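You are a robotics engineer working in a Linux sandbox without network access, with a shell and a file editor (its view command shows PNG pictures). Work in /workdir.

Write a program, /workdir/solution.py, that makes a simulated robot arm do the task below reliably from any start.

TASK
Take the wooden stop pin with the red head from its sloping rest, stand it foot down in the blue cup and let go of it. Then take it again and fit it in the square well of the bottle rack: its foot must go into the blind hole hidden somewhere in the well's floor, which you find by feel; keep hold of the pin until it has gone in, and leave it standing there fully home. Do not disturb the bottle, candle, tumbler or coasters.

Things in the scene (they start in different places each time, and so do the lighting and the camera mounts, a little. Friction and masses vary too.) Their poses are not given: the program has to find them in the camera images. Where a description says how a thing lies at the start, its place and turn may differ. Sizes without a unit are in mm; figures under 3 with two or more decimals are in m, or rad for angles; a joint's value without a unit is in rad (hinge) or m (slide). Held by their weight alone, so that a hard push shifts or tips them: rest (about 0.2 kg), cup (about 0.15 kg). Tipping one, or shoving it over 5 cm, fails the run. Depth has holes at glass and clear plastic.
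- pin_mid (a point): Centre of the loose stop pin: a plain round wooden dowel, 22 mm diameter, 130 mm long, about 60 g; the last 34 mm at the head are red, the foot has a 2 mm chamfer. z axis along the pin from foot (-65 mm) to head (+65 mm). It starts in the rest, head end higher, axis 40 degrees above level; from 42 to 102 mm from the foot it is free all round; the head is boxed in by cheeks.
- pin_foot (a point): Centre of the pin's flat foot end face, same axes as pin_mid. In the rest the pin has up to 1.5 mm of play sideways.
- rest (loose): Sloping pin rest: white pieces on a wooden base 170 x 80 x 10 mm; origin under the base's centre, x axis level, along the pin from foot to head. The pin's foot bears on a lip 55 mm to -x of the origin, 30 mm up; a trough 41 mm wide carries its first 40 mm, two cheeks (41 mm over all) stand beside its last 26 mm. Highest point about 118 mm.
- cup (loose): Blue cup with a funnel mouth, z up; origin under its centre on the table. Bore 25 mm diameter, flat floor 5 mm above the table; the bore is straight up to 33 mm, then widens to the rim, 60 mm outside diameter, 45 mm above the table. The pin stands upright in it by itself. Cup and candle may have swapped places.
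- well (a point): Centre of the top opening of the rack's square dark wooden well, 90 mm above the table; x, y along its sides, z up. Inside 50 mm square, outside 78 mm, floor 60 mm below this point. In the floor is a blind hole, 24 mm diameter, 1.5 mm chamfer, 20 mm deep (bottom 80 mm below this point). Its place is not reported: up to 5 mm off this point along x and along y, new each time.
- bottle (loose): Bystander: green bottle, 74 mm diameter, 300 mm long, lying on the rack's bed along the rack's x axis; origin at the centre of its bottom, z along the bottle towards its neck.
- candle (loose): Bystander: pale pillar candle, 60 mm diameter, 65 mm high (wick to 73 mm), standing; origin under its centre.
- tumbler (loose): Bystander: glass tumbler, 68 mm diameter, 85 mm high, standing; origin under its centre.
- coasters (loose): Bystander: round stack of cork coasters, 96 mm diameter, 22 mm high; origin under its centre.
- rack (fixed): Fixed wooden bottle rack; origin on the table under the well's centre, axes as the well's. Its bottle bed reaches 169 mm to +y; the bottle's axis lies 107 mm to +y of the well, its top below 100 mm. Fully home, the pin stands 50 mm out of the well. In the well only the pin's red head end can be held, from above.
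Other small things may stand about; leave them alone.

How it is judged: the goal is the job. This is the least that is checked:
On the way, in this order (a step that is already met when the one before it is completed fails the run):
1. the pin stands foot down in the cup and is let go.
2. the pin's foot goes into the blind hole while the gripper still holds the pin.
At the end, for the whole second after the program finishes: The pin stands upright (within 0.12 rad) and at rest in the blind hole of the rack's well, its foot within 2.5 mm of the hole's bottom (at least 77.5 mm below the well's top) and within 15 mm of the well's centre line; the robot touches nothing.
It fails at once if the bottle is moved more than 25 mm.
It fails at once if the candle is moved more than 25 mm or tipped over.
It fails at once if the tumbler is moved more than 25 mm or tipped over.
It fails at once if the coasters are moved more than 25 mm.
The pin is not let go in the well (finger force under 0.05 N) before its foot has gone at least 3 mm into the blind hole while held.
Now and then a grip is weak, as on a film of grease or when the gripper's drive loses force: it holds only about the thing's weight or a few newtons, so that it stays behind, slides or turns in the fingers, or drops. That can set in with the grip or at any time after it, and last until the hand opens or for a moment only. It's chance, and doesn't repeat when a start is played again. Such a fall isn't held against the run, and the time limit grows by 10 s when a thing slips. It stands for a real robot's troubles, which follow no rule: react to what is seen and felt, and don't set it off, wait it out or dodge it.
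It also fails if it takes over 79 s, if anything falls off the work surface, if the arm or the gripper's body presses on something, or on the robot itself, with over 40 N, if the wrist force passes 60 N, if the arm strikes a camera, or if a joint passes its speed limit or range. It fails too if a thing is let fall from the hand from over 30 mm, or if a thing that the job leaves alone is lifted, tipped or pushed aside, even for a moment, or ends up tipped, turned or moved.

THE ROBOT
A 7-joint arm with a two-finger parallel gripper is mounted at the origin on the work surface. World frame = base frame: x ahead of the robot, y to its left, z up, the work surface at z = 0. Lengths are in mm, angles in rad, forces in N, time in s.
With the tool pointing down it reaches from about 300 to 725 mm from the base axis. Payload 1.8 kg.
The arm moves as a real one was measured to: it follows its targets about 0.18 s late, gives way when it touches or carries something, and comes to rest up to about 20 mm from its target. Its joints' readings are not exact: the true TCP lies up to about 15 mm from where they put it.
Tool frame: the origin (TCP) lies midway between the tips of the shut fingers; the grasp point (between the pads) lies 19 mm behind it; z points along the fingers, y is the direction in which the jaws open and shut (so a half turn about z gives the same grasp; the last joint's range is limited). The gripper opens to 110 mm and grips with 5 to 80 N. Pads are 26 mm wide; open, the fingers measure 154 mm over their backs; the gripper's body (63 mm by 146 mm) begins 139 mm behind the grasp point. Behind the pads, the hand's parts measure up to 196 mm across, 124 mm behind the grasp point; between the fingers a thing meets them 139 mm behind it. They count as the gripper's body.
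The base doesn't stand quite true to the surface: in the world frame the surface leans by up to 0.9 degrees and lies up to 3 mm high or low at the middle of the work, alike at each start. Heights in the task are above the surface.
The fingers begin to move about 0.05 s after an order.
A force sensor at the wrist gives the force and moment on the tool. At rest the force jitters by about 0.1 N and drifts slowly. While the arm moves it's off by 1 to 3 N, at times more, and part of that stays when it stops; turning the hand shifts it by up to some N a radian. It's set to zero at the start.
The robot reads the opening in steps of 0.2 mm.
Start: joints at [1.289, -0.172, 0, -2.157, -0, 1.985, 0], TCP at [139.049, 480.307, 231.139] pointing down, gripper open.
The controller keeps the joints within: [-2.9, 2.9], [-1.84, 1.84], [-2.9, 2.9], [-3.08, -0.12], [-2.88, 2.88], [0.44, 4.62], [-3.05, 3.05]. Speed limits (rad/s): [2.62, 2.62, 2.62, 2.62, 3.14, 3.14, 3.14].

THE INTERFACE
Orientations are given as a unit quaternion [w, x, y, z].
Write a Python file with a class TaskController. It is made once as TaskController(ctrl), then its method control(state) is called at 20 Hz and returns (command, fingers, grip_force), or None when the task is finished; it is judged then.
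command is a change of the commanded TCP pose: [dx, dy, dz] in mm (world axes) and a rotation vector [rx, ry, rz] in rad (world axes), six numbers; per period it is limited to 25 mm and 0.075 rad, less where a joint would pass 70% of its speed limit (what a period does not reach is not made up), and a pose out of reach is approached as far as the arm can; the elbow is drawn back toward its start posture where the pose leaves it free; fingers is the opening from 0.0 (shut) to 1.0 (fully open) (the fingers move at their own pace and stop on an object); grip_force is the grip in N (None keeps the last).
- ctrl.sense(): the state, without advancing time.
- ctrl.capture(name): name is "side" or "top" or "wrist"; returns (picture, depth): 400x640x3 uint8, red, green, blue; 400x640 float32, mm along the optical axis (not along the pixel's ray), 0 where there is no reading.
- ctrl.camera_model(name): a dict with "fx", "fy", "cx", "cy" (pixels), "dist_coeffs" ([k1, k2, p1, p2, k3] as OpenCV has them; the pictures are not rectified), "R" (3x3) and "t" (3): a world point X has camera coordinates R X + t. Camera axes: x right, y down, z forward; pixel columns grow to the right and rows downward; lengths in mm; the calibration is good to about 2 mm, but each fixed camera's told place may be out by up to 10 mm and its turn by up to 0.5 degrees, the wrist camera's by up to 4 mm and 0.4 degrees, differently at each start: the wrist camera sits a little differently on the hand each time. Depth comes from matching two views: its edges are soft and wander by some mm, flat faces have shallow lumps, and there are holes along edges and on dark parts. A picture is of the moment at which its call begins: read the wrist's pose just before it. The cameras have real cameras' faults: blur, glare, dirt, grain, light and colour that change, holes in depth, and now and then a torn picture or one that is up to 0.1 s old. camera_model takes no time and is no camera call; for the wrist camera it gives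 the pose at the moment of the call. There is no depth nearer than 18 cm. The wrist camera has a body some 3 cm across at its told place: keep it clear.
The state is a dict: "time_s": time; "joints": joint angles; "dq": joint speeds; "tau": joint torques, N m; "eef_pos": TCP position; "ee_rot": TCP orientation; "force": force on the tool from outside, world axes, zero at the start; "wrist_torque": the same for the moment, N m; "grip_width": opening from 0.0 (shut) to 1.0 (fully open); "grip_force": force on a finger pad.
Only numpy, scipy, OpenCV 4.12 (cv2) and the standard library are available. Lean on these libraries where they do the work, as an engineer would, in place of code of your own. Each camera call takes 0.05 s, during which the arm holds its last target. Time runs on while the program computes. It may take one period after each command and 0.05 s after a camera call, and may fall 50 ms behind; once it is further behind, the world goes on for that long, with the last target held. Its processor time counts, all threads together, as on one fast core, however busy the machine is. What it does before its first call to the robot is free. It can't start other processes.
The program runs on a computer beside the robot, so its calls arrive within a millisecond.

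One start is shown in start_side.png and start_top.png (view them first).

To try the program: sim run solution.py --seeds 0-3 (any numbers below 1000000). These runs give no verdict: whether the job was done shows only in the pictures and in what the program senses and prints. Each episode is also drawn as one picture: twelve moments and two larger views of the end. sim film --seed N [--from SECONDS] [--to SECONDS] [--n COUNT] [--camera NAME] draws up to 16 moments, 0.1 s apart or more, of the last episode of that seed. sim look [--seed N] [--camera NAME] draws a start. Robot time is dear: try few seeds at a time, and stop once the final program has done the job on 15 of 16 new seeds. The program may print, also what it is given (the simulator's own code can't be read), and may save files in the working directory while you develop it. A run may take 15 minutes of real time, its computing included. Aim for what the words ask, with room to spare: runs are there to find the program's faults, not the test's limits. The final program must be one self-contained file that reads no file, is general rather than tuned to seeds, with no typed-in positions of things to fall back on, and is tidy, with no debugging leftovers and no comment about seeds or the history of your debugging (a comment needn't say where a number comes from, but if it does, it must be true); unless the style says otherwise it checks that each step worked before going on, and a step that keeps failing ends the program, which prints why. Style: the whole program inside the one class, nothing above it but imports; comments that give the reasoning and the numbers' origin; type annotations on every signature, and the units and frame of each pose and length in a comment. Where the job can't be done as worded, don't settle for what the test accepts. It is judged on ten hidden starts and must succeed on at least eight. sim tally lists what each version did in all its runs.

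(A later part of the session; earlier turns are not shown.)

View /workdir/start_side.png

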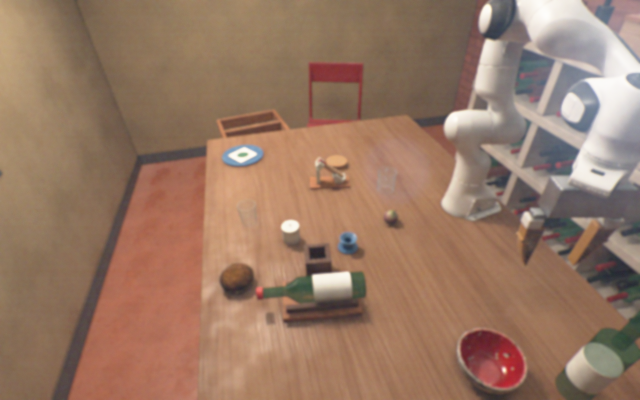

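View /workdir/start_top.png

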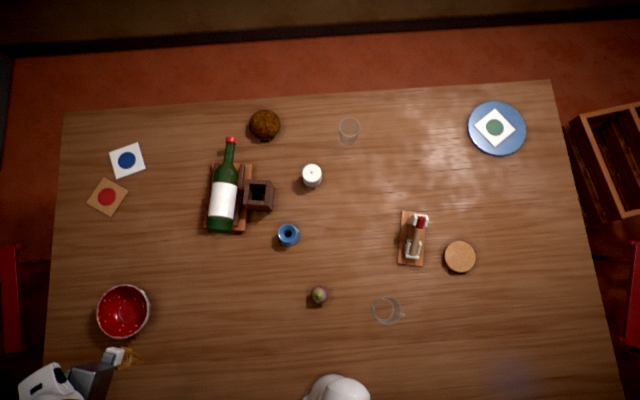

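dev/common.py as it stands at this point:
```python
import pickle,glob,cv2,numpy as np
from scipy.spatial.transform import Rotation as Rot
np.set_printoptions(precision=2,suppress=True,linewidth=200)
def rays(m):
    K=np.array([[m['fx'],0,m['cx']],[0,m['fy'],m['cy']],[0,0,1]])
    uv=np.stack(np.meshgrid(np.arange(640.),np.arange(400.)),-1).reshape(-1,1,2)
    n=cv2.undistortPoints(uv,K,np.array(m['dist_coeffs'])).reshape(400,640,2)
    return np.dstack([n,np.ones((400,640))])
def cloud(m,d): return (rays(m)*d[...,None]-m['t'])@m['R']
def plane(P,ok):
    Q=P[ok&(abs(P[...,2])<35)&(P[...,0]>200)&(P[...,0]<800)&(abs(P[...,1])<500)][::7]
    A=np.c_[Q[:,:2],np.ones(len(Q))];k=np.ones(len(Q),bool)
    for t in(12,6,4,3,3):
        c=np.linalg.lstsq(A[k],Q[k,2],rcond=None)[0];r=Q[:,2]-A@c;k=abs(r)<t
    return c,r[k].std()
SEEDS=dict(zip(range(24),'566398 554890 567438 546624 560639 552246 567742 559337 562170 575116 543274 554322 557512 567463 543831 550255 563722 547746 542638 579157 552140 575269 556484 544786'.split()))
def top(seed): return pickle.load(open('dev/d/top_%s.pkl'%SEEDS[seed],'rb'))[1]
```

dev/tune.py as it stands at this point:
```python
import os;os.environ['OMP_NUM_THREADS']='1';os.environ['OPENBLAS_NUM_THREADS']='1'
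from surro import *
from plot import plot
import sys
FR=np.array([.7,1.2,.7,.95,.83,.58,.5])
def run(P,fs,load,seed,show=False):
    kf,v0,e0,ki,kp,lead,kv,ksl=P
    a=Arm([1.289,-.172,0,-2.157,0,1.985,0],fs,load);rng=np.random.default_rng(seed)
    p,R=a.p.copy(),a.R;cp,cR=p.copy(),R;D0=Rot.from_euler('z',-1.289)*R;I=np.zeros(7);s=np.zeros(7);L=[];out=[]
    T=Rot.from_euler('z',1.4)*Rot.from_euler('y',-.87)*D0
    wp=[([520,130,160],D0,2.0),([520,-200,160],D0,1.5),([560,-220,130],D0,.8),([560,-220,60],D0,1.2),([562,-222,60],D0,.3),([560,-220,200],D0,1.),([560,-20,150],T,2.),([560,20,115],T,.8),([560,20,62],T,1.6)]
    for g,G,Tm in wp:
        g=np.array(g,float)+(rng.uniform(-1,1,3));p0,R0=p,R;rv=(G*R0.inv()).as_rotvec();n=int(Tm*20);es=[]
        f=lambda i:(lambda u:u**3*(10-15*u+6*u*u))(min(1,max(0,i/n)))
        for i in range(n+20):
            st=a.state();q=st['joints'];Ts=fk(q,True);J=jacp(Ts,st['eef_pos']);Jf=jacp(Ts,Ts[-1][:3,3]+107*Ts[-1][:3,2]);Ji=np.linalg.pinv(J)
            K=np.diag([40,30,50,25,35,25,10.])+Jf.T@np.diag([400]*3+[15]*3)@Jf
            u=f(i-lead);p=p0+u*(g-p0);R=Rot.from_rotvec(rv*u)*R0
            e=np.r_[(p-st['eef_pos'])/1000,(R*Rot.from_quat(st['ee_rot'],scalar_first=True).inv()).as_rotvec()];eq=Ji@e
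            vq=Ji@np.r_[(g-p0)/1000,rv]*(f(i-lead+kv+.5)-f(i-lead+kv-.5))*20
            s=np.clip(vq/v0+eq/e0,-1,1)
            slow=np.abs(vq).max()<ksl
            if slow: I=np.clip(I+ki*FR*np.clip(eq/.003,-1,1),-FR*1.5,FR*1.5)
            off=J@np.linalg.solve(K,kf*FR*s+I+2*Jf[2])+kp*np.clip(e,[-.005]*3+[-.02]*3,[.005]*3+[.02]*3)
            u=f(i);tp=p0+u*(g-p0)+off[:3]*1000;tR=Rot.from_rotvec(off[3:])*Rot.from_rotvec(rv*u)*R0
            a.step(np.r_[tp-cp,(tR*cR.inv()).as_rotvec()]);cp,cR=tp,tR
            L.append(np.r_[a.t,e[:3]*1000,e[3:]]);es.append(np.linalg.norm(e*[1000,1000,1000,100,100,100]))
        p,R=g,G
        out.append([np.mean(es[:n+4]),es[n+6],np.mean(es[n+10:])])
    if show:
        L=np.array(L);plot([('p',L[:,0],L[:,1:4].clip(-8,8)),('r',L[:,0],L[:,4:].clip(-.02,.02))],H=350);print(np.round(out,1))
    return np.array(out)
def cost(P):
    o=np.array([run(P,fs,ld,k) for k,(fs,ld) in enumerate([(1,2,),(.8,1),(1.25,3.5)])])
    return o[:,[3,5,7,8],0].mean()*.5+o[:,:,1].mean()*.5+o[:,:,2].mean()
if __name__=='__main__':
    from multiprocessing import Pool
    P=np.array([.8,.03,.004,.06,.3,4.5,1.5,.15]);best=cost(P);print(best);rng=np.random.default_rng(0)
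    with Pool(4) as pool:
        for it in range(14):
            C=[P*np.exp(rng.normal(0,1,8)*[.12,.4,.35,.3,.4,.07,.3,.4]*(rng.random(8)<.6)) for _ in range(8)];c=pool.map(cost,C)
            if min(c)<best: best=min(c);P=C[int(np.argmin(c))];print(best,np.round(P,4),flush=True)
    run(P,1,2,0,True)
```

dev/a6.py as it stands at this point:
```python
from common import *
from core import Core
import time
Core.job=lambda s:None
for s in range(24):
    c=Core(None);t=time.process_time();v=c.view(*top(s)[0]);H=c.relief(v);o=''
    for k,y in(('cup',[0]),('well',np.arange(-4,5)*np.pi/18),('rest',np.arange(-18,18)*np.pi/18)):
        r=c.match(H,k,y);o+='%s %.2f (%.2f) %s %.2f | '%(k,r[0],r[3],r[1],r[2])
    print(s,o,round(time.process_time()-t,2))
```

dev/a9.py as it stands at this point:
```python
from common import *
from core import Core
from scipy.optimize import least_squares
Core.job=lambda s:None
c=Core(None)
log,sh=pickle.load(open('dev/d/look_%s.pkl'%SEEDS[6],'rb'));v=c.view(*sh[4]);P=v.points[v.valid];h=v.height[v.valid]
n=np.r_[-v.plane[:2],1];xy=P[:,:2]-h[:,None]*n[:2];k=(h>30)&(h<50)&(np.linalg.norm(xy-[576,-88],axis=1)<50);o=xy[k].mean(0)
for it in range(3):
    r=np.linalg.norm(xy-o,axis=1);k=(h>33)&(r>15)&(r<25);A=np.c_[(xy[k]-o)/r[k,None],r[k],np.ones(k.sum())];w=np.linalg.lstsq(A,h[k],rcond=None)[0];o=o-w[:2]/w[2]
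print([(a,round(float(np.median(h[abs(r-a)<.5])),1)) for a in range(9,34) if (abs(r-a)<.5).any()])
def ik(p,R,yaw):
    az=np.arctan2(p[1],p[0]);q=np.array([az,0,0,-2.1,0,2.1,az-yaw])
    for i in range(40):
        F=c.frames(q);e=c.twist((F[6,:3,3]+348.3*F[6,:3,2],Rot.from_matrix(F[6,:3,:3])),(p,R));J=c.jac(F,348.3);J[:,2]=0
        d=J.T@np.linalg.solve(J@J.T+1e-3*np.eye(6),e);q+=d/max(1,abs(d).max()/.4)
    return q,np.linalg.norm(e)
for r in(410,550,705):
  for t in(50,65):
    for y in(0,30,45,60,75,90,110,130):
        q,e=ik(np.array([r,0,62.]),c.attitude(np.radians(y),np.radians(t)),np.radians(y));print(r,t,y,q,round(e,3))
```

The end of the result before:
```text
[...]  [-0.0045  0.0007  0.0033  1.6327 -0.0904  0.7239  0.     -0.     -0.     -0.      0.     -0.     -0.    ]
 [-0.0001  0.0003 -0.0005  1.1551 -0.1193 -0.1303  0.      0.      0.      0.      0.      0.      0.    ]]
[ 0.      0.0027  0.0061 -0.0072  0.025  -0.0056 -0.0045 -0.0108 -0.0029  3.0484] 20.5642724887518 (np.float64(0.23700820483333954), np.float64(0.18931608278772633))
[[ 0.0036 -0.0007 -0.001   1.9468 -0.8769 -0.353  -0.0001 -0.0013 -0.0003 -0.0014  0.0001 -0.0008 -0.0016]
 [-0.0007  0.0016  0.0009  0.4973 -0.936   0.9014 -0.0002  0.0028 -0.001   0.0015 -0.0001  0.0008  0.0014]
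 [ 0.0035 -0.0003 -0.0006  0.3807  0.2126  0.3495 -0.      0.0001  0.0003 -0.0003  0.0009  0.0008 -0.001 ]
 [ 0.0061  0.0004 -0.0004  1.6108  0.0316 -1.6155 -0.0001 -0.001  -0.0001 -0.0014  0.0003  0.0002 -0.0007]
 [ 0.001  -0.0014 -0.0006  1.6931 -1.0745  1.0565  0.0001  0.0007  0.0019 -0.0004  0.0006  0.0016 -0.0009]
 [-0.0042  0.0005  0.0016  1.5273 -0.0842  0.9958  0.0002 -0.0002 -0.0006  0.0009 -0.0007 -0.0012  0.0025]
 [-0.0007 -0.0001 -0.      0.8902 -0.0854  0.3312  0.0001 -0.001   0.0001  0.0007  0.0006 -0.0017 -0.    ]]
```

```bash
cd /workdir; cat > solution.py <<'E'
import math
from collections import Counter, deque
from collections.abc import Callable, Generator
from typing import Any, NamedTuple

import cv2
import numpy as np
from scipy.optimize import least_squares
from scipy.spatial.transform import Rotation


class TaskController:
    """Stands the pin in the cup, takes it again by its head and fits it in the well.

    The top camera says roughly where things are, the wrist camera measures them, and
    the blind hole is found by sliding the pin's foot over the well's floor. The job is
    a generator that yields one command per control period.

    Units are mm, rad, N and s. Points and poses are in the world frame unless a comment
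    says tool frame; a "height" is measured from the table's surface.
    """

    Command = tuple[np.ndarray, float, float]
    Steps = Generator[Command, None, Any]

    class Setback(Exception):
        """A step did not work; the job backs off and goes on from what it then sees."""

    class Pose(NamedTuple):
        pos: np.ndarray  # TCP, mm, world
        rot: Rotation  # tool axes to world axes

    class Pin(NamedTuple):
        head: np.ndarray  # centre of the head's end face, mm; world, or tool frame if held
        axis: np.ndarray  # unit vector from foot to head, same frame

    class View(NamedTuple):
        redness: np.ndarray  # per pixel: about 0.1 on wood or white, over 0.4 on the head
        points: np.ndarray  # per pixel, mm, world; NaN where there is no depth
        height: np.ndarray  # per pixel, mm above the table; NaN likewise
        up: np.ndarray  # the table's unit normal, world
        level: float  # up . X for the points X of the table, mm
        eye: np.ndarray  # the camera's place, mm, world
        axes: np.ndarray  # world axes to camera axes
        name: str

    # The pin, from the task (mm).
    RADIUS, LENGTH, RED = 11.0, 130.0, 34.0
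    # Heights from the task (mm).
    CUP_FLOOR, CUP_RIM, WELL_FLOOR, WELL_RIM, HOLE_BOTTOM = 5.0, 45.0, 30.0, 90.0, 10.0
    # Nothing between the stations is higher than the rest, 118 mm (height, mm).
    CLEAR = 138.0
    # Opening round the pin (mm): 12 mm to spare on each side. Grip (N): enough that
    # friction under the foot cannot turn the pin in the pads.
    OPEN, GRIP = 46.0, 50.0

    # The arm's links (modified DH: a in mm, d in mm, sine of the twist) and the distances
    # from joint 7 to the flange and the TCP (mm). They reproduce the reported TCP pose.
    LINKS = ((0, 333, 0), (0, 0, -1), (0, 316, 1), (82.5, 0, 1), (-82.5, 384, -1),
             (0, 0, 1), (88, 0, 1))
    FLANGE, TOOL = 107.0, 348.3
    LIMITS = np.array([[-2.9, -1.84, -2.9, -3.08, -2.88, 0.44, -3.05],
                       [2.9, 1.84, 2.9, -0.12, 2.88, 4.62, 3.05]])
    # True joint angle less its reading (rad), calibrated for this arm by making wrist
    # views of the table and the cup from many poses agree.
    JOINT_OFFSET = np.array([0.0, 0.002, 0.0057, -0.0063, 0.0248, -0.0075, -0.0044])
    # The arm is a spring at each joint (N m/rad) and one at the flange (N/m, N m/rad),
    # with dry friction (N m); checked or fitted against logged moves and torques.
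    JOINT_SPRING = np.diag([40.0, 30.0, 50.0, 25.0, 35.0, 25.0, 10.0])
    FLANGE_SPRING = np.diag([400.0] * 3 + [15.0] * 3)
    FRICTION = np.array([0.7, 1.2, 0.7, 0.95, 0.83, 0.58, 0.5])
    # Joint error (rad) at which friction is cancelled in full; wider for joints 1 and 3,
    # which slide while the elbow drifts and would otherwise ring.
    FRICTION_BAND = np.array([0.008, 0.002, 0.008, 0.002, 0.003, 0.002, 0.003])
    # Place of the wrist camera as its model gives it (mm, tool frame).
    CAMERA = np.array([82.0, -18.0, -221.0])

    # Height map over the arm's reach: cell (mm), first cell (mm, world x, y), size.
    CELL, CORNER, CELLS = 4.0, np.array([120.0, -720.0]), (190, 360)

    def __init__(self, ctrl: Any) -> None:
        self.ctrl = ctrl
        self.rays: dict[str, np.ndarray] = {}
        self.lens: dict[str, tuple[np.ndarray, np.ndarray]] = {}
        self.mount = np.zeros(3)  # wrist camera's true less told place, mm, tool frame
        self.opening = 110.0  # ordered opening, mm
        self.held: TaskController.Pin | None = None  # the pin in the hand, tool frame
        self.firm = False  # the present grip has not been seen to slip
        self.entered = False  # the foot went into the hole while held
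        self.cup_known = False  # nothing can have moved the cup since it was measured
        self.script = self._job()

    def control(self, state: dict[str, Any]) -> Command | None:
        self._read(state)
        return next(self.script, None)

    # ------------------------------------------------------------------ the job

    def _job(self) -> Steps:
        """Does whichever step is due, judged from where the pin is and how it is held."""
        self.command = self.reported
        self.path = deque([self.pose] * 6, maxlen=6)  # the last references, oldest first
        self.trim = np.zeros(7)
        setbacks: Counter[str] = Counter()
        surveyed = stood = False
        while True:
            try:
                if not surveyed:
                    yield from self._survey()
                    surveyed = True
                if self.held is None:
                    pin, view = yield from self._find_pin()
                    if self.entered and self._stands_at(pin, self.well, self.HOLE_BOTTOM):
                        print("Done: the pin stands fully home in the hole.")
                        return
                    if self._stands_at(pin, self.cup, self.CUP_FLOOR):
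                        stood = self.cup_known = True
                        self.cup = pin.head - (self.LENGTH + self.CUP_FLOOR) * self.up
                    elif self.released:
                        self.released = False
                        raise self.Setback("the pin is not standing where it was let go")
                    self.released = False
                    yield from self._pick(pin, view)
                # The well needs a firm grip on the head; the cup is the place to get one.
                if stood and self.firm and np.linalg.norm(self.held.head) < 45:
                    yield from self._fit_in_well()
                else:
                    yield from self._stand_in_cup()
            except self.Setback as setback:
                setbacks[str(setback)] += 1
                if setbacks[str(setback)] > 3:
                    print(f"Giving up: {setback}, four times over.")
                    return
                print(f"Trying again: {setback}.")
                yield from self._back_off()

    def _survey(self) -> Steps:
        """Finds the stations from above, then measures the well and the cup close up."""
        top = self._view("top")
        relief = self._relief(top)
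        self.up, self.level = top.up, top.level
        self.well, _ = self._match(top, relief, "well")  # mm, world, on the table
        self.cup, _ = self._match(top, relief, "cup")  # likewise
        rest, self.pin_yaw = self._match(top, relief, "rest")
        self.pin_near = rest + 70 * self.up  # where to look for the pin, mm, world
        self.released = False
        self.clutter = self._clutter(top)
        self._calibrate_mount()

        view = yield from self._look(self.well + self.WELL_RIM * self.up, 0.0)
        seen = self._measure_well(view)
        # The top camera's place is out by up to 10 mm; the well shows by how much.
        shift = seen - self.well
        self.well, self.cup, self.pin_near = seen, self.cup + shift, self.pin_near + shift
        self.clutter += shift
        self.up, self.level = view.up, view.level
        yield from self._find_cup()

    def _find_cup(self) -> Steps:
        # With the pin in the hand, look from aside so that it does not hide the cup.
        aside = np.zeros(3) if self.held is None else np.array([30.0, -50.0, 0.0])
        view = yield from self._look(self.cup + self.CUP_RIM * self.up + aside, 0.0)
        self.cup = self._measure_cup(view)
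        self.cup_known = True

    def _find_pin(self) -> Steps:
        """Returns the loose pin (world) and the wrist view in which it was measured."""
        view = yield from self._look(self.pin_near, self.pin_yaw)
        pin = self._detect_pin(view)
        if pin is None:
            # It has fallen out of sight: look down on the whole work area, and failing
            # that, draw the arm aside so that the top camera sees everything.
            self.opening = 110.0
            for place, name in (((450, 0, 330), "wrist"), ((250, 400, 300), "top")):
                yield from self._move(self.Pose(np.array(place), self._attitude(0.0)))
                yield from self._hold()
                pin = self._detect_pin(self._view(name))
                if pin is not None:
                    break
            else:
                raise self.Setback("the pin is nowhere to be seen")
        # Measure it from near above, and only once it has stopped rolling.
        for _ in range(5):
            middle = self._along(pin, 65)
            if np.linalg.norm(middle - self.pin_near) < 25 and view is not None:
                return pin, view
            if not 280 < math.hypot(*middle[:2]) < 760:
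                raise self.Setback("the pin lies out of reach")
            self.pin_near, self.pin_yaw = middle, math.atan2(middle[1], middle[0])
            view = yield from self._look(self.pin_near, self.pin_yaw)
            pin = self._detect_pin(view)
            if pin is None:
                break
        raise self.Setback("the pin cannot be measured")

    def _pick(self, pin: Pin, view: View) -> Steps:
        """Grips the pin (world) and lifts it clear."""
        grasp, entry = self._plan_grasp(pin, view)
        self.opening = self.OPEN
        yield from self._travel(self.Pose(grasp.pos + entry, grasp.rot))
        yield from self._move(grasp, speed=90, settle=0.8)
        self.opening = 0.0
        yield from self._hold(9)
        if abs(self.width - 2 * self.RADIUS) > 5:
            raise self.Setback("the fingers did not close on the pin")
        # The jaws centre the pin in their own plane, y = 0 of the tool frame.
        held = self._to_tool(pin)
        self.held = self.Pin(held.head * [1, 0, 1], self._unit(held.axis * [1, 0, 1]))
        self.firm, self.entered = True, False
        # A standing or leaning pin has to leave its bore along its own axis.
        way = pin.axis if pin.axis @ self.up > 0.8 else self.up
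        rise = (self.CLEAR + 5 - self._height(self._along(pin, 0))) / (way @ self.up)
        yield from self._move(self.Pose(grasp.pos + rise * way, grasp.rot), speed=150)

    def _stand_in_cup(self) -> Steps:
        if not self.cup_known:
            yield from self._find_cup()
        yaw = yield from self._bring_over(self.cup, self.CUP_FLOOR)
        self.cup_known = False
        yield from self._move(self._upright(self.cup, self.CUP_RIM + 4, yaw), 120, 0.8)
        # Light and short: the cup is held by its weight alone.
        yield from self._feel_down(self.cup, self.CUP_FLOOR, yaw, push=2.5, reach=5.0)
        yield from self._let_go(self.CUP_FLOOR + 4)

    def _fit_in_well(self) -> Steps:
        yaw = yield from self._bring_over(self.well, self.HOLE_BOTTOM)
        if not self.firm:
            raise self.Setback("the pin slid in the fingers on the way to the well")
        yield from self._move(self._upright(self.well, self.WELL_FLOOR + 6, yaw), 120, 1.0)
        # Whatever goes wrong from here on, a fresh grip is the remedy.
        self.firm = False
        # The hole is up to 7 mm off centre; the walls leave the pin 14 mm.
        yield from self._feel_down(self.well, self.HOLE_BOTTOM, yaw, push=4.0, reach=11.0)
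        yield from self._let_go(self.HOLE_BOTTOM + 4)
        self.entered = True

    def _bring_over(self, place: np.ndarray, floor: float) -> Steps:
        """Holds the pin upright over place (mm, world) and returns the hand's yaw.

        floor is the height (mm) the foot will go down to; the hand needs room there.
        """
        for _ in range(3):
            yaws = math.atan2(place[1], place[0]) + np.radians(np.arange(-120, 121, 15))
            poses = [self._upright(place, floor, yaw) for yaw in yaws]
            yaw = yaws[self._choose(poses, self.clutter, margin=35.0)]
            yield from self._travel(self._upright(place, self.CLEAR, yaw))
            yield from self._hold()
            self._watch_grip()
            if self._to_world(self.held).axis @ self.up > math.cos(0.15):
                return yaw
        raise self.Setback("the pin keeps turning in the fingers")

    def _feel_down(self, place: np.ndarray, bottom: float, yaw: float, push: float,
                   reach: float) -> Steps:
        """Presses the foot down with push (N) and slides it until it sinks to bottom.

        The foot spirals outward, at most reach (mm) from place (mm, world); bottom is a
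        height (mm). Chamfers or funnel let the foot sink as it nears the bore, so each
        time it has sunk the spiral starts afresh from there, which leads it in.
        """
        yield from self._hold(3)
        tare = self.force
        centre = np.zeros(3)  # the spiral's middle, mm from place, world axes
        lowest, effort, angle, stalled = math.inf, push, 0.0, 0
        while True:
            foot = self._along(self._to_world(self.held), 0)
            height = self._height(foot)
            load = self.force - tare
            pressing = load @ self.up > 0.5 * push
            stalled += 1
            if height < lowest - 0.8:
                if angle > 0 or pressing:
                    centre = foot - place - ((foot - place) @ self.up) * self.up
                lowest, angle, stalled = height, 0.0, 0
            if height < bottom - 4 or (height < bottom + 4 and pressing and stalled > 5):
                return
            # 4 mm between turns, as the chamfers catch the foot within 4.5 mm; 12 mm/s.
            if stalled > 5 and height > bottom + 4:
                angle += 0.6 / max(1.5, 4.0 * angle / math.tau)
            radius = 4.0 * angle / math.tau
            if radius > reach or stalled > 260:
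                raise self.Setback("the pin's foot found no way in")
            offset = centre + radius * np.array([math.cos(angle), math.sin(angle), 0.0])
            offset *= min(1.0, (reach + 1) / max(np.linalg.norm(offset), 1e-6))
            # The effort makes up for joint friction, so that the sensor reads the push.
            effort = float(np.clip(effort + 0.12 * (push - load @ self.up), 0.0, push + 2.5))
            drag = load - (load @ self.up) * self.up
            yield self._servo(self._upright(place + offset, height, yaw), effort, drag)

    def _let_go(self, highest: float) -> Steps:
        """Opens and withdraws, if the foot is seen to be no higher than highest (mm)."""
        # A hand that slid down the pin feels just like a pin that went in.
        self._watch_grip()
        pin = self._to_world(self.held)
        if self._height(pin.head) - self.LENGTH > highest:
            raise self.Setback("the fingers slid down the pin")
        # Take the load off first, or the soft arm would lurch as the fingers open.
        self._rebase()
        rest = self.pose
        yield from self._move(rest)
        self.held, self.opening, self.released = None, self.OPEN, True
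        self.pin_near, self.pin_yaw = self._along(pin, 65), self._yaw(rest.rot)
        yield from self._hold(5)
        rise = self._height(pin.head) + 25 - self._height(rest.pos)
        yield from self._move(self.Pose(rest.pos + rise * self.up, rest.rot), speed=150)

    def _back_off(self) -> Steps:
        """After a setback, rises straight up to where the hand can move freely."""
        self._rebase()
        self.cup_known = False
        low = self._height(self.pose.pos) - 25
        if self.held is None:
            self.opening = max(self.opening, self.OPEN)
            yield from self._hold(4)
        else:
            low = self._height(self._along(self._to_world(self.held), 0))
        target = self.Pose(self.pose.pos + max(0.0, self.CLEAR - low) * self.up, self.pose.rot)
        try:
            yield from self._move(target, speed=150)
        except self.Setback as setback:
            print(f"While backing off: {setback}.")
            self._rebase()

    # ------------------------------------------------------------------ planning

    def _plan_grasp(self, pin: Pin, view: View) -> tuple[Pose, np.ndarray]:
        """Returns a grasp on the pin (world) and the way back out of it (mm, world)."""
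        poses, costs = [], []
        if pin.axis @ self.up > 0.8:
            # Standing: along the axis, tips 32 mm down the head, 18 mm above the well.
            for yaw in self._yaw(self.pose.rot) + np.radians(np.arange(-180, 180, 30)):
                lean = Rotation.align_vectors(pin.axis, self.up)[0]
                poses.append(self.Pose(self._along(pin, 98), lean * self._attitude(yaw)))
                costs.append(0.0)
            entry = 50 * pin.axis
        else:
            # Lying: across the middle, where the rest leaves it free and its weight has no
            # lever, the hand leaning toward the head. The angle between hand and pin is
            # the tilt needed later at the cup; 50 degrees is upright at the rest.
            over = self._unit(self.up - (self.up @ pin.axis) * pin.axis)
            for angle in np.radians([50, 60, 70]):
                for station in (67, 55, 80, 92):
                    for skew in (0.0, -0.25, 0.25):
                        z = -math.cos(angle) * pin.axis - math.sin(angle) * over
                        x = math.sin(angle) * pin.axis - math.cos(angle) * over
                        rot = Rotation.from_rotvec(skew * self.up) * Rotation.from_matrix(
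                            np.column_stack([x, np.cross(z, x), z]))
                        # Tips 14 mm past the axis, or as far as the table lets them go.
                        spot = self._along(pin, station)
                        room = self._height(spot) - 2.0 - 12.5 * abs(x @ self.up)
                        past = min(14.0, room / abs(z @ self.up))
                        poses.append(self.Pose(spot + past * rot.apply([0, 0, 1]), rot))
                        costs.append(0.6 * (angle - 0.87) + abs(station - 67) / 100
                                     + abs(skew) + 0.3 * max(0.0, 3.0 - past))
            entry = None
        near = view.points[::3, ::3][view.height[::3, ::3] > 6]
        near = near[(self._gap(near, pin) > 4) & (self._height(near) < 125)
                    & (np.linalg.norm(near - self._along(pin, 65), axis=1) < 220)]
        glass = self.clutter[self.glass]
        grasp = poses[self._choose(poses, np.vstack([near, glass]), 7.0, np.array(costs))]
        return grasp, grasp.rot.apply([0, 0, -70]) if entry is None else entry

    def _choose(self, poses: list[Pose], obstacles: np.ndarray, margin: float,
                costs: np.ndarray | float = 0.0) -> int:
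        """Index of the pose that best keeps margin (mm) from obstacles (mm, world), keeps
        the joints off their limits and needs little turning; costs add to that."""
        obstacles = obstacles[np.linalg.norm(obstacles - poses[0].pos, axis=1) < 300]
        turn = np.array([abs(self._yaw_at(p) - self._yaw_at(self.pose)) for p in poses])
        costs = costs + 0.1 * turn
        best, best_cost = None, math.inf
        for index in np.argsort(costs):
            if costs[index] >= best_cost:
                break
            room = self._room(poses[index], obstacles)
            cost = costs[index] + 2 * max(0.0, 1 - room / margin)
            if room < 1.0 or cost >= best_cost:
                continue
            slack = self._joint_slack(poses[index])
            cost += 2 * max(0.0, 1 - slack / 0.4)
            if slack > 0.08 and cost < best_cost:
                best, best_cost = int(index), cost
        if best is None:
            raise self.Setback("there is no room for the hand")
        return best

    def _room(self, pose: Pose, obstacles: np.ndarray) -> float:
        """Least distance (mm) from the hand, opened to OPEN, to obstacles (mm, world)."""
        x, y, z = ((obstacles - pose.pos) @ pose.rot.as_matrix()).T  # mm, tool frame
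        x, y = abs(x), abs(y)
        back = self.OPEN / 2 + np.clip(2 - 0.45 * z, 2, 35)  # the fingers taper to their tips
        # Boxes round the fingers, the gripper's body and the wrist, sized from the task.
        boxes = ((x - 13, np.maximum(y - back, self.RADIUS - y), z),
                 (x - 32, y - 98, z + 140), (x - 100, y - 60, z + 200))
        return min(float(np.linalg.norm(np.maximum(box, 0), axis=0).min(initial=1e3))
                   for box in boxes)

    def _joint_slack(self, pose: Pose) -> float:
        """How far (rad) the joints are from a limit or a singular posture at pose."""
        bearing = math.atan2(pose.pos[1], pose.pos[0])
        # Joint 3 stays at 0, where the controller draws the elbow.
        joints = np.array([bearing, 0.0, 0.0, -2.1, 0.0, 2.1, bearing - self._yaw_at(pose)])
        for _ in range(20):
            frames = self._frames(joints)
            error = self._twist(self._tcp(frames), pose)
            if np.linalg.norm(error) < 2e-3:
                # The arm is stretched out at joint 4 = -0.47; at joint 6 = pi the axes of
                # joints 5 and 7 are parallel.
                return min(np.min([joints - self.LIMITS[0], self.LIMITS[1] - joints]),
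                           -0.6 - joints[3], math.pi - 0.1 - joints[5])
            jacobian = self._jacobian(frames, self.TOOL) * [1, 1, 0, 1, 1, 1, 1]
            step = jacobian.T @ np.linalg.solve(jacobian @ jacobian.T + 1e-3 * np.eye(6), error)
            joints += step / max(1.0, abs(step).max() / 0.4)
        return -1.0

    def _upright(self, place: np.ndarray, height: float, yaw: float) -> Pose:
        """The pose that holds the pin upright, foot height (mm) over place (mm, world)."""
        tilt = math.atan2(self.held.axis[0], -self.held.axis[2])
        rot = self._attitude(yaw) * Rotation.from_rotvec([0.0, tilt, 0.0])
        foot = place + (height - self._height(place)) * self.up
        return self.Pose(foot - rot.apply(self._along(self.held, 0)), rot)

    def _attitude(self, yaw: float) -> Rotation:
        """The hand pointing square at the table, its x axis (the camera's side) at yaw."""
        lean = Rotation.from_rotvec(np.cross([0.0, 0.0, 1.0], self.up))
        return lean * Rotation.from_euler("ZX", [yaw, math.pi])

    # ------------------------------------------------------------------ motion

    def _look(self, point: np.ndarray, yaw: float) -> Steps:
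        """Returns a wrist view from over point (mm, world), with the hand at yaw."""
        rot = self._attitude(yaw)
        # The tips clear a standing pin's head (135 mm); a held pin clears everything.
        height = 165.0 if self.held is None else self.CLEAR + 105
        pos = point + (height - self._height(point)) * self.up - rot.apply(self.CAMERA * [1, 1, 0])
        pos[:2] *= np.clip(math.hypot(*pos[:2]), 330, 680) / math.hypot(*pos[:2])
        yield from self._travel(self.Pose(pos, rot))
        yield from self._hold()
        return self._view("wrist")

    def _travel(self, target: Pose) -> Steps:
        """Goes to target, staying above everything until it is over it."""
        shortfall = self.CLEAR - self._height(target.pos)
        if shortfall > 15:
            yield from self._move(self.Pose(target.pos + shortfall * self.up, target.rot))
        yield from self._move(target)

    def _move(self, target: Pose, speed: float = 280.0, settle: float = 0.0) -> Steps:
        """Moves straight to target at a mean speed (mm/s); with settle (mm) given, waits
        until the TCP is that near."""
        start, tare = self.path[-1], self.force
        # Yaw is turned apart from tilt, so that joint 7 never takes the way past its stop.
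        first, last = self._yaw_at(start), self._yaw_at(target)
        base = Rotation.from_euler("z", -first) * start.rot
        tilt = (Rotation.from_euler("z", -last) * target.rot * base.inv()).as_rotvec()
        turn = abs(last - first) + np.linalg.norm(tilt)
        count = math.ceil(20 * (0.3 + max(np.linalg.norm(target.pos - start.pos) / speed, turn)))
        # The arm arrives about four periods after its reference.
        for tick in range(1, count + (25 if settle else 5)):
            share = (1 - math.cos(math.pi * min(1.0, tick / count))) / 2
            rot = (Rotation.from_euler("z", first + share * (last - first))
                   * Rotation.from_rotvec(share * tilt) * base)
            yield self._servo(self.Pose(start.pos + share * (target.pos - start.pos), rot))
            # Motion alone upsets the sensor by up to 3 N, at times more.
            if np.linalg.norm(self.force - tare) > 10:
                raise self.Setback("the hand bumped into something")
            if tick > count + 4 and np.linalg.norm(self.pose.pos - target.pos) < settle:
                break

    def _hold(self, periods: int = 4) -> Steps:
        """Leaves the command alone; four periods still the arm and outlast a stale picture."""
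        for _ in range(periods):
            self._check_held()
            yield np.zeros(6), self.opening / 110, self.GRIP

    def _rebase(self) -> None:
        """Makes the present pose the reference, so that the arm stops pressing."""
        self.path.extend([self.pose] * 6)
        self.trim = np.clip(self.trim, -0.5, 0.5)

    def _check_held(self) -> None:
        if self.held is not None and self.width < 14:
            self.pin_near = self.pose.pos + (11 - self._height(self.pose.pos)) * self.up
            self.pin_yaw = math.atan2(self.pose.pos[1], self.pose.pos[0])
            self.held = None
            raise self.Setback("the pin slipped out of the fingers")

    def _servo(self, reference: Pose, push: float | None = None,
               drag: np.ndarray | None = None) -> Command:
        """One period of tracking reference.

        Friction would leave the soft arm up to 8 mm short, so the command is offset by
        just what makes its springs supply the missing torques. With push (N) the height
        is left free and the hand presses down; drag (N, world) is the sideways force on
        the pin's foot, most of which is cancelled so that the foot keeps to its path.
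        """
        self._check_held()
        self.path.append(reference)
        jacobian = self._jacobian(self.frames, self.TOOL)
        flange = self._jacobian(self.frames, self.FLANGE)
        inverse = np.linalg.pinv(jacobian, 0.02)
        # The arm should now be where the reference was 4.4 periods ago (m, rad).
        error = self._twist(self.pose, self.path[1]) - 0.4 * self._twist(self.path[0], self.path[1])
        velocity = 20 * self._twist(self.path[2], self.path[3])
        torque = 2.0 * flange[2]  # the arm sags as under 2 N at the flange
        if push is not None:
            error[:3] -= (error[:3] @ self.up) * self.up
            velocity[:3] -= (velocity[:3] @ self.up) * self.up
            lever = (self._along(self._to_world(self.held), 0) - self.pose.pos) / 1000
            force = -push * self.up - 0.7 * drag
            torque += jacobian.T @ np.r_[force, np.cross(lever, force)]
        lag, rate = inverse @ error, inverse @ velocity
        if abs(rate).max() < 0.3:  # integrate only when slow: at speed the lag is dynamic
            self.trim = np.clip(self.trim + 0.045 * np.clip(lag / 0.003, -1, 1), -1.5, 1.5)
        # Cancelling somewhat less than all the friction cannot make the arm hunt.
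        sliding = np.clip(rate / 0.035 + lag / self.FRICTION_BAND, -1, 1)
        torque += self.FRICTION * (0.83 * sliding + self.trim)
        spring = self.JOINT_SPRING + flange.T @ self.FLANGE_SPRING @ flange
        cap = np.repeat([0.005, 0.02], 3)
        offset = (jacobian @ np.linalg.solve(spring, torque) + 0.4 * np.clip(error, -cap, cap)
                  + self._twist(self.pose, self.reported))
        step = self._twist(self.command, self._shifted(reference, offset))
        # Stay inside the controller's limits per period, so that its target stays known.
        step /= max(1.0, np.linalg.norm(step[:3]) / 0.024, np.linalg.norm(step[3:]) / 0.072,
                    abs(inverse @ step).max() / 0.08)
        self.command = self._shifted(self.command, step)
        return np.r_[1000 * step[:3], step[3:]], self.opening / 110, self.GRIP

    def _read(self, state: dict[str, Any]) -> None:
        self.reported = self.Pose(np.array(state["eef_pos"], float),
                                  Rotation.from_quat(state["ee_rot"], scalar_first=True))
        self.frames = self._frames(state["joints"] + self.JOINT_OFFSET)
        self.pose = self._tcp(self.frames)
        self.force = np.array(state["force"], float)  # N, world
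        self.width = 110 * state["grip_width"]  # mm

    # ------------------------------------------------------------------ seeing

    def _view(self, name: str) -> View:
        """Takes a picture, puts its points in the world frame and finds the table."""
        self._read(self.ctrl.sense())
        model = self.ctrl.camera_model(name)
        picture, depth = self.ctrl.capture(name)
        if name not in self.rays:
            matrix = np.array([[model["fx"], 0, model["cx"]], [0, model["fy"], model["cy"]],
                               [0, 0, 1]])
            self.lens[name] = matrix, np.array(model["dist_coeffs"], float)
            pixels = np.dstack(np.meshgrid(np.arange(640), np.arange(400))).astype(np.float32)
            flat = cv2.undistortPoints(pixels.reshape(-1, 1, 2), *self.lens[name])
            self.rays[name] = np.dstack([flat.reshape(400, 640, 2), np.ones_like(depth)])
        axes = np.array(model["R"], float)
        eye = -axes.T @ model["t"]
        if name == "wrist":  # its model rests on the joints' readings: use the true hand
            mend = self.pose.rot * self.reported.rot.inv()
            eye = (self.pose.pos + mend.apply(eye - self.reported.pos)
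                   + self.pose.rot.apply(self.mount))
            axes = axes @ mend.as_matrix().T
        depth = np.where(depth > 0, depth, np.nan)
        points = cv2.transform(self.rays[name] * depth[..., None], np.c_[axes.T, eye])

        # The table is the plane that most points near z = 0 share.
        sample = points[::5, ::5].reshape(-1, 3).astype(float)
        sample = sample[abs(sample[:, 2]) < 35]
        if len(sample) < 300:
            raise self.Setback("the table is not in the picture")
        terms = np.c_[sample[:, :2], np.ones(len(sample))]
        plane = np.array([0.0, 0.0, np.median(sample[:, 2])])
        for gate in (15, 8, 4, 3, 3):
            kept = abs(sample[:, 2] - terms @ plane) < gate
            plane = np.linalg.lstsq(terms[kept], sample[kept, 2], rcond=None)[0]
        up = self._unit(np.r_[-plane[:2], 1.0])
        level = float(plane[2] * up[2])

        # Wood runs evenly from red through green to blue; the head lacks green.
        smooth = cv2.GaussianBlur(picture.astype(np.float32), (0, 0), 1.0)
        redness = cv2.transform(smooth, np.array([[1.0, -2.0, 1.0]])) / (smooth[..., 0] + 20)
        return self.View(redness, points, cv2.transform(points, np.r_[up, -level][None]),
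                         up, level, eye, axes, name)

    def _project(self, view: View, points: np.ndarray) -> np.ndarray:
        """Pixels (column, row) of points (mm, world)."""
        return cv2.projectPoints(points.reshape(-1, 1, 3), cv2.Rodrigues(view.axes)[0],
                                 -view.axes @ view.eye, *self.lens[view.name])[0][:, 0]

    def _calibrate_mount(self) -> None:
        """Finds how the wrist camera sits from the open fingers, whose shape is known."""
        points = self._view("wrist").points[190:300].reshape(-1, 3)
        x, y, z = ((points - self.pose.pos) @ self.pose.rot.as_matrix()).T  # mm, tool frame
        errors = []
        for side in (-1, 1):
            finger = (abs(x) < 25) & (abs(side * y - self.width / 2 - 7) < 18) & (z > -60) & (z < 10)
            pad = finger & (abs(x) < 6) & (z > -35) & (z < -8)
            if pad.sum() < 20:
                raise self.Setback("the wrist camera does not see the fingers")
            # The face toward the camera lies 12 mm from the fingers' middle.
            errors.append([np.percentile(x[finger], 90) - 12.0, np.median(y[pad]), 0.0])
        self.mount -= np.mean(errors, axis=0)

    def _relief(self, view: View) -> np.ndarray:
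        """Height map (mm) of a view; NaN where nothing was seen."""
        seen = view.height < 150  # higher than that is the robot
        cells = np.rint((view.points[seen][:, :2] - self.CORNER) / self.CELL).astype(int)
        inside = ((cells >= 0) & (cells < self.CELLS)).all(axis=1)
        relief = np.full(self.CELLS, -np.inf, np.float32)
        np.maximum.at(relief, tuple(cells[inside].T), view.height[seen][inside])
        return np.where(np.isfinite(relief), relief, np.nan)

    def _match(self, view: View, relief: np.ndarray, kind: str,
               near: np.ndarray | None = None) -> tuple[np.ndarray, float]:
        """Finds a thing by its shape, as glare can wipe out colours; near (mm, world)
        narrows the search. Returns its origin on the table (mm, world) and its yaw."""
        # Probes (x, y, least and greatest height; mm, the thing's frame), from the task's
        # sizes. The first lies at the point that is tried on each candidate cell.
        def ring(radius: float, low: float, high: float) -> list[tuple[float, ...]]:
            return [(radius * math.cos(a), radius * math.sin(a), low, high)
                    for a in np.arange(16) * math.tau / 16]

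        def square(half: float, low: float, high: float) -> list[tuple[float, ...]]:
            return [(x, y, low, high) for t in (-0.7, -0.35, 0, 0.35, 0.7)
                    for s in (-half, half) for x, y in ((s, t * half), (t * half, s))]

        if kind == "cup":
            probes = (ring(23, 39, 49)[:1] + ring(23, 39, 49) + ring(17, 33, 44)
                      + ring(6, 0, 30) + ring(39, -9, 12))
            yaws = np.zeros(1)
        elif kind == "well":
            probes = ([(32, 0, 84, 96)] + square(30, 84, 96) + square(35, 84, 96)
                      + square(15, 0, 78) + square(48, -9, 70))
            yaws = np.radians(np.arange(-42, 48, 6))
        else:  # the pin's back rises at 40 degrees; the base shows on either side
            probes = ([(30, 0, 106, 125)] + [(30, y, 100, 123) for y in (-15, 15)]
                      + [(x, y, 0.84 * x + 82, 0.84 * x + 97)
                         for x in range(-55, 30, 6) for y in (-3, 3)]
                      + [(x, y, 5, 16) for x in range(-75, 80, 15) for y in (-31, 31)])
            yaws = np.radians(np.arange(-180, 180, 6))
        x, y, low, high = np.array(probes, float).T
        cells = np.argwhere((relief > low[0]) & (relief < high[0]))
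        if near is not None:
            cells = cells[np.linalg.norm(self.CORNER + self.CELL * cells - near[:2], axis=1) < 90]
        padded = np.pad(relief, 40, constant_values=np.nan)
        best = (0.0, np.zeros(2), 0.0)
        for yaw in yaws if len(cells) else ():
            turned = np.c_[x - x[0], y] @ Rotation.from_euler("z", yaw).as_matrix()[:2, :2].T
            spots = cells[:, None] + np.rint(turned / self.CELL).astype(int) + 40
            heights = padded[spots[..., 0], spots[..., 1]]
            # A probe in a shadow counts a little; the others must fit.
            scores = (((heights > low) & (heights < high)) + 0.4 * np.isnan(heights)).mean(axis=1)
            if scores.max() > best[0]:
                spot = self.CORNER + self.CELL * cells[scores.argmax()]
                best = (scores.max(), spot - x[0] * np.array([math.cos(yaw), math.sin(yaw)]), yaw)
        self.score = best[0]
        if best[0] < 0.65:
            raise self.Setback(f"the {kind} is not to be seen")
        return np.r_[best[1], (view.level - view.up[:2] @ best[1]) / view.up[2]], float(best[2])

    def _clutter(self, top: View) -> np.ndarray:
        """Points (mm, world) on whatever the hand might knock, seen by the top camera."""
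        solid = top.points[::2, ::2][(top.height[::2, ::2] > 50) & (top.height[::2, ::2] < 150)]
        # Glass leaves wide holes in the depth; take it to be as tall as the tumbler.
        holes = cv2.morphologyEx(np.isnan(top.height).astype(np.uint8), cv2.MORPH_OPEN,
                                 np.ones((6, 6), np.uint8))
        rays = self.rays["top"][::2, ::2][holes[::2, ::2] > 0] @ top.axes
        glass = [top.eye + rays * ((top.level + height - top.eye @ top.up) / (rays @ top.up))[:, None]
                 for height in (15, 50, 85)]
        points = np.vstack([solid, *glass])
        self.glass = np.arange(len(points)) >= len(solid)
        return points

    def _fit_station(self, view: View, guess: np.ndarray, radius: float, band: tuple[float, float],
                     misfit: Callable[[np.ndarray, np.ndarray, np.ndarray], np.ndarray],
                     extra: list[float]) -> np.ndarray | None:
        """Refines a station's origin (mm, world) on the points within radius (mm) of guess
        whose heights lie in band (mm). misfit takes their level offsets from the origin,
        their heights and further parameters, which start as extra."""
        inside = (view.height > band[0]) & (view.height < band[1])
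        heights = view.height[inside].astype(float)
        offsets = (view.points[inside] - heights[:, None] * view.up - guess)[:, :2]
        kept = np.linalg.norm(offsets, axis=1) < radius
        offsets, heights = offsets[kept], heights[kept]
        if len(heights) < 400:
            return None
        fit = least_squares(lambda p: misfit(offsets - p[:2], heights, p[2:]), [0.0, 0.0, *extra],
                            loss="cauchy", x_scale="jac", max_nfev=25)
        if np.median(abs(fit.fun)) > 1.2:
            return None
        return guess + np.r_[fit.x[:2], -view.up[:2] @ fit.x[:2]]

    def _measure_cup(self, view: View) -> np.ndarray:
        """The cup's origin (mm, world), from its funnel."""
        def misfit(offsets: np.ndarray, heights: np.ndarray, _: np.ndarray) -> np.ndarray:
            radius = np.linalg.norm(offsets, axis=1)
            # The funnel's section as the wrist camera measures it; then the rim's edge.
            return (0.77 * abs(heights - np.interp(radius, [12.5, 25.5], [34.0, 45.0]))
                    + np.maximum(radius - 30, 0))

        guess, _ = self._match(view, self._relief(view), "cup", self.cup)
        cup = self._fit_station(view, guess, 35, (33, 49), misfit, [])
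        if cup is None:
            raise self.Setback("the cup cannot be measured")
        return cup

    def _measure_well(self, view: View) -> np.ndarray:
        """The point of the table under the well's centre (mm, world), from its rim."""
        def misfit(offsets: np.ndarray, _: np.ndarray, yaw: np.ndarray) -> np.ndarray:
            local = offsets @ Rotation.from_euler("z", yaw[0]).as_matrix()[:2, :2]
            return np.maximum(abs(abs(local).max(axis=1) - 32) - 5.5, 0)  # rim: 25 to 39 mm

        guess, yaw = self._match(view, self._relief(view), "well", self.well)
        well = self._fit_station(view, guess, 62, (86, 95), misfit, [yaw])
        if well is None:
            raise self.Setback("the well cannot be measured")
        return well

    def _red_patches(self, view: View) -> Generator[np.ndarray, None, None]:
        """Yields the pixels (column, row) of red patches; the paler ones last."""
        for threshold in (0.4, 0.28, 0.18):
            mask = cv2.morphologyEx((view.redness > threshold).astype(np.uint8), cv2.MORPH_CLOSE,
                                    np.ones((3, 3), np.uint8))
            count, labels, boxes, _ = cv2.connectedComponentsWithStats(mask)
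            for label in np.argsort(-boxes[:, 4])[:12]:
                left, top, width, height, area = boxes[label]
                if label > 0 and area >= 20 and max(width, height) < 130:
                    rows, columns = np.nonzero(labels[top:top + height, left:left + width] == label)
                    yield np.c_[columns + left, rows + top]

    def _detect_pin(self, view: View) -> Pin | None:
        """The loose pin (world), however it lies: a red patch with a shaft behind it."""
        # Directions about 6 degrees apart (Fibonacci sphere), the head at most a little down.
        rise = np.linspace(-0.5, 1.0, 900)
        spin = np.arange(900) * math.pi * (3 - math.sqrt(5))
        axes = np.c_[np.sqrt(1 - rise ** 2)[:, None] * np.c_[np.cos(spin), np.sin(spin)], rise]
        focal = self.lens[view.name][0][0, 0]
        for patch in self._red_patches(view):
            points = view.points[patch[:, 1], patch[:, 0]]
            points = points[np.isfinite(points[:, 0])]
            if len(points) < 8:
                continue
            face = np.median(points, axis=0).astype(float)
            area = len(patch) * ((face - view.eye) @ view.axes[2] / focal) ** 2  # mm^2
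            centre = face + 9 * self._unit(face - view.eye)  # of the red part
            if not (150 < area < 1400 and 5 < centre @ view.up - view.level < 160):
                continue
            # The right direction finds the pin's surface just in front of its axis.
            tried = axes[(centre - 113 * axes) @ view.up - view.level > -8]
            stations = centre - tried[:, None] * np.array([25, 40, 55, 70, 85, 100])[:, None]
            pixels = np.clip(np.rint(self._project(view, stations)), 0, [639, 399]).astype(int)
            seen = view.points[pixels[:, 1], pixels[:, 0]].reshape(stations.shape)
            ahead = (np.linalg.norm(stations - view.eye, axis=2)
                     - np.linalg.norm(seen - view.eye, axis=2))
            off_axis = np.linalg.norm(np.cross(seen - centre, tried[:, None]), axis=2)
            hits = (ahead > 4) & (off_axis < self.RADIUS + 4)
            scores = (hits * 1.0 - (ahead < 0) + 0.3 * np.isnan(ahead)).mean(axis=1)
            if len(tried) and scores.max() > 0.55:
                axis = self._unit(tried[scores > scores.max() - 0.01].mean(axis=0))
                pin, misfit = self._fit_pin(view, self.Pin(centre + 17 * axis, axis), False)
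                if misfit < 2.5:
                    return pin
        return None

    def _watch_grip(self) -> None:
        """Measures the held pin anew and notes whether it has moved in the fingers."""
        for _ in range(3):  # a picture may be torn
            view = self._view("wrist")
            self._check_held()
            pin, misfit = self._fit_pin(view, self._to_world(self.held), True)
            for patch in self._red_patches(view) if misfit > 1.5 else ():
                # It has moved far. The head's width gives its distance, and the shaft must
                # still pass between the pads.
                distance = 2 * self.RADIUS * self.lens["wrist"][0][0, 0] / (np.ptp(patch[:, 0]) + 1)
                ray = self.rays["wrist"][patch[:, 1], patch[:, 0]].mean(axis=0) @ view.axes
                centre = self.pose.rot.inv().apply(view.eye + distance * ray - self.pose.pos)
                if abs(centre[1]) > 10 or np.linalg.norm(centre) > 130:
                    continue
                line = centre - [0, 0, -14]  # mm, tool frame
                for tilt in (math.atan2(line[0], -line[2]), -0.5, 0.0, 0.5):
                    axis = np.array([math.sin(tilt), 0.0, -math.cos(tilt)])
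                    guess = self._to_world(self.Pin(centre * [1, 0, 1] + 17 * axis, axis))
                    pin, misfit = min((pin, misfit), self._fit_pin(view, guess, True),
                                      key=lambda fit: fit[1])
                break
            if misfit < 2.5:
                pin = self._to_tool(pin)
                moved = np.linalg.norm(self._along(pin, 0) - self._along(self.held, 0))
                self.held, self.firm = pin, self.firm and moved < 7
                return
        raise self.Setback("the held pin cannot be made out")

    def _head_outline(self, view: View, pin: Pin) -> np.ndarray | None:
        """Pixels (column, row) of the convex hull of the red patch at the pin's head."""
        centre = self._along(pin, self.LENGTH - self.RED / 2)
        pixel = self._project(view, centre)[0]
        scale = self.lens[view.name][0][0, 0] / max((centre - view.eye) @ view.axes[2], 80)  # px/mm
        left, top = np.maximum(pixel - 34 * scale, 0).astype(int)
        right, bottom = np.maximum(pixel + 34 * scale, 0).astype(int)
        redness = view.redness[top:bottom, left:right]
        rows, columns = np.indices(redness.shape)
        core = np.hypot(columns + left - pixel[0], rows + top - pixel[1]) < 10 * scale
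        if core.sum() < 10:
            return None
        # Half way from the surroundings to the head puts a blurred edge in its true place.
        head, ground = np.percentile(redness[core], 70), np.percentile(redness, 40)
        if head - ground < 0.08:
            return None
        mask = cv2.morphologyEx((redness > (head + ground) / 2).astype(np.uint8), cv2.MORPH_OPEN,
                                np.ones((3, 3), np.uint8))
        labels = cv2.connectedComponents(mask)[1]
        # A highlight can split the patch, so take every piece that reaches its core.
        rows, columns = np.nonzero(np.isin(labels, labels[core]) & (mask > 0))
        if len(rows) < 10:
            return None
        return cv2.convexHull(np.c_[columns + left, rows + top].astype(np.int32))[:, 0]

    def _fit_pin(self, view: View, guess: Pin, held: bool) -> tuple[Pin, float]:
        """Fits the pin (world) to the depth and to the head's outline; the second is all
        there is of a head nearer than 18 cm. Returns it and its misfit (about mm)."""
        outline = self._head_outline(view, guess)
        if outline is None:
            return guess, math.inf
        angles = np.arange(16) * math.tau / 16
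        circle = np.c_[np.cos(angles), np.sin(angles)]
        extent = (outline @ circle.T).max(axis=0) + 0.3  # to the pixels' edges
        scale = self.lens[view.name][0][0, 0] / np.linalg.norm(guess.head - view.eye)  # px/mm
        ends = self._project(view, np.array([guess.head, self._along(guess, 0)]))
        left, top = np.maximum(ends.min(axis=0) - 25 * scale, 0).astype(int)
        right, bottom = np.maximum(ends.max(axis=0) + 25 * scale, 0).astype(int)
        box = np.s_[top:bottom, left:right]
        cloud = view.points[box][view.height[box] > 5].astype(float)
        jaws = self.pose.rot.apply([0, 1, 0])
        across = jaws if held else self._unit(np.cross(guess.axis, [0.0, 1.0, 0.01]))
        sides = np.array([across, np.cross(guess.axis, across)])
        if held:  # leave out the fingers
            cloud = cloud[abs((cloud - self.pose.pos) @ jaws) < 8]

        def placed(p: np.ndarray) -> TaskController.Pin:
            """p: the head's shift, then the sideways shift of a point 100 mm down (mm)."""
            return self.Pin(guess.head + p[:3], self._unit(guess.axis + p[3:] @ sides / 100))

        def outline_misfit(pin: TaskController.Pin) -> np.ndarray:
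            first = self._unit(np.cross(pin.axis, sides[0]))
            rim = pin.head + self.RADIUS * circle @ np.array([first, np.cross(pin.axis, first)])
            pixels = self._project(view, np.vstack([rim, rim - self.RED * pin.axis]))
            return ((pixels @ circle.T).max(axis=0) - extent) / scale

        def residuals(p: np.ndarray, points: np.ndarray) -> np.ndarray:
            pin = placed(p)
            # Weights: the depth counts as much as the outline; the guess only breaks ties.
            parts = [self._gap(points, pin), outline_misfit(pin), 0.03 * p]
            if held:
                parts.append(10 * (np.array([pin.head, self._along(pin, 50)]) - self.pose.pos) @ jaws)
            return np.concatenate(parts)

        def weighted(count: int) -> Callable[[np.ndarray], np.ndarray]:
            def loss(z: np.ndarray) -> np.ndarray:  # Cauchy
                weights = np.r_[np.full(count, 60 / max(count, 60)), np.ones(len(z) - count)]
                return weights * np.array([np.log1p(z), 1 / (1 + z), -1 / (1 + z) ** 2])
            return loss

        p = np.zeros(5)
        for gate in (7.0, 3.0):
            points = cloud[abs(self._gap(cloud, placed(p))) < gate]
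            points = points[::max(1, len(points) // 250)]
            p = least_squares(residuals, p, loss=weighted(len(points)), args=(points,),
                              diff_step=None, max_nfev=15, xtol=1e-3, ftol=1e-3).x
        pin = placed(p)
        depth_misfit = np.median(abs(self._gap(points, pin))) if len(points) > 15 else 1.2
        return pin, float(np.mean(abs(outline_misfit(pin))) + depth_misfit)

    # ------------------------------------------------------------------ geometry

    def _stands_at(self, pin: Pin, place: np.ndarray, floor: float) -> bool:
        """Whether the pin (world) stands at place (mm, world) on a floor that high (mm)."""
        offset = self._along(pin, 65) - place
        return bool(pin.axis @ self.up > math.cos(0.15)
                    and abs((pin.head - place) @ self.up - self.LENGTH - floor) < 3
                    and np.linalg.norm(np.cross(offset, self.up)) < 18)

    def _gap(self, points: np.ndarray, pin: Pin) -> np.ndarray:
        """Signed distances (mm) of points from the pin's surface, both in one frame."""
        offsets = points - self._along(pin, self.LENGTH / 2)
        along = offsets @ pin.axis
        side = np.linalg.norm(offsets - along[:, None] * pin.axis, axis=1) - self.RADIUS
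        end = abs(along) - self.LENGTH / 2
        return np.hypot(np.maximum(side, 0), np.maximum(end, 0)) + np.minimum(np.maximum(side, end), 0)

    def _along(self, pin: Pin, station: float) -> np.ndarray:
        """The point of the axis station (mm) from the foot, in the pin's own frame of use."""
        return pin.head - (self.LENGTH - station) * pin.axis

    def _height(self, points: np.ndarray) -> Any:
        return points @ self.up - self.level

    def _to_tool(self, pin: Pin) -> Pin:
        back = self.pose.rot.inv()
        return self.Pin(back.apply(pin.head - self.pose.pos), back.apply(pin.axis))

    def _to_world(self, pin: Pin) -> Pin:
        return self.Pin(self.pose.pos + self.pose.rot.apply(pin.head), self.pose.rot.apply(pin.axis))

    def _yaw(self, rot: Rotation) -> float:
        """The hand's heading, read off its y axis, which stays nearly level."""
        jaws = rot.apply([0, 1, 0])
        return math.atan2(jaws[0], -jaws[1])

    def _yaw_at(self, pose: Pose) -> float:
        """The hand's heading, counted within the turn that joint 7 covers at that place."""
        bearing = math.atan2(pose.pos[1], pose.pos[0])
        return bearing + math.remainder(self._yaw(pose.rot) - bearing, math.tau)

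    def _frames(self, joints: np.ndarray) -> np.ndarray:
        """The seven links' frames (4x4, mm, world)."""
        frames = [np.eye(4)]
        for (a, d, sine), angle in zip(self.LINKS, joints):
            cosine, c, s = 1 - abs(sine), math.cos(angle), math.sin(angle)
            frames.append(frames[-1] @ [[c, -s, 0, a], [s * cosine, c * cosine, -sine, -sine * d],
                                        [s * sine, c * sine, cosine, cosine * d], [0, 0, 0, 1]])
        return np.array(frames[1:])

    def _tcp(self, frames: np.ndarray) -> Pose:
        last = frames[-1]
        return self.Pose(last[:3, 3] + self.TOOL * last[:3, 2], Rotation.from_matrix(last[:3, :3]))

    @staticmethod
    def _jacobian(frames: np.ndarray, reach: float) -> np.ndarray:
        """Joint rates to the twist (m, rad, world) of the point reach (mm) past joint 7."""
        axes, origins = frames[:, :3, 2], frames[:, :3, 3]
        return np.vstack([np.cross(axes, origins[-1] + reach * axes[-1] - origins).T / 1000, axes.T])

    @staticmethod
    def _twist(start: Pose, end: Pose) -> np.ndarray:
        """Shift (m) and turn (rad) from start to end, world axes."""
        return np.r_[(end.pos - start.pos) / 1000, (end.rot * start.rot.inv()).as_rotvec()]

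    def _shifted(self, pose: Pose, twist: np.ndarray) -> Pose:
        return self.Pose(pose.pos + 1000 * twist[:3], Rotation.from_rotvec(twist[3:]) * pose.rot)

    @staticmethod
    def _unit(vector: np.ndarray) -> np.ndarray:
        return vector / np.linalg.norm(vector)
E
cat > dev/off.py <<'E'
import os;os.environ['OMP_NUM_THREADS']='1';os.environ['OPENBLAS_NUM_THREADS']='1'
import sys,time;sys.path.insert(0,'/workdir')
from common import *
from solution import TaskController as TC
cv2.setNumThreads(1)
class Fake:
    def set(s,sh): s.sh=sh
    def sense(s): return s.sh[1]
    def camera_model(s,n): return s.sh[2]
    def capture(s,n): return s.sh[3],s.sh[4]
def mk(): return TC(Fake())
def view(c,sh): c.ctrl.set(sh);return c._view(sh[0])
E
cat > dev/t1.py <<'E'
from off import *
for s in range(24):
    c=mk();t=time.process_time();v=view(c,top(s)[0]);H=c._relief(v);o=''
    for k in('cup','well','rest'):
        r,y=c._match(v,H,k);sc=c.score;H2=H.copy();i=((r[:2]-c.CORNER)/4).astype(int);n=22 if k=='rest' else 12;H2[i[0]-n:i[0]+n,i[1]-n:i[1]+n]=0
        try:c._match(v,H2,k)
        except c.Setback:pass
        o+='%s %.2f (%.2f) %s %.2f | '%(k,sc,c.score,r[:2].round(),y)
    t=time.process_time()-t;p=c._detect_pin(v)
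    print(s,o,round(t/2,2),p and (p.head.round(),p.axis))
for s in (2,6,8,11,18):
    log,sh=pickle.load(open('dev/d/look_%s.pkl'%SEEDS[s],'rb'));c=mk();v=view(c,sh[0]);H=c._relief(v);c.well,_=c._match(v,H,'well');c.cup,_=c._match(v,H,'cup');c.up,c.level=v.up,v.level
    c.ctrl.set(sh[1]);c._calibrate_mount();print(s,'mount',c.mount)
    for i in range(2,10):
        t=time.process_time();v=view(c,sh[i]);t1=time.process_time()
        if i<4:r=c._measure_well(v),c.well,c.score
        elif i<6:r=c._measure_cup(v),c.cup,c.score
        else:
            r=c._detect_pin(v)
            if r: r=r,r.head@v.up-v.level,np.degrees(np.arcsin(r.axis@v.up)),c._fit_pin(v,r,False)[1]
        print(i,r,'%.3f %.3f'%(t1-t,time.process_time()-t1))
E
python3 dev/t1.py 2>&1 | sed 's/np.float64//g;s/array//g'
```

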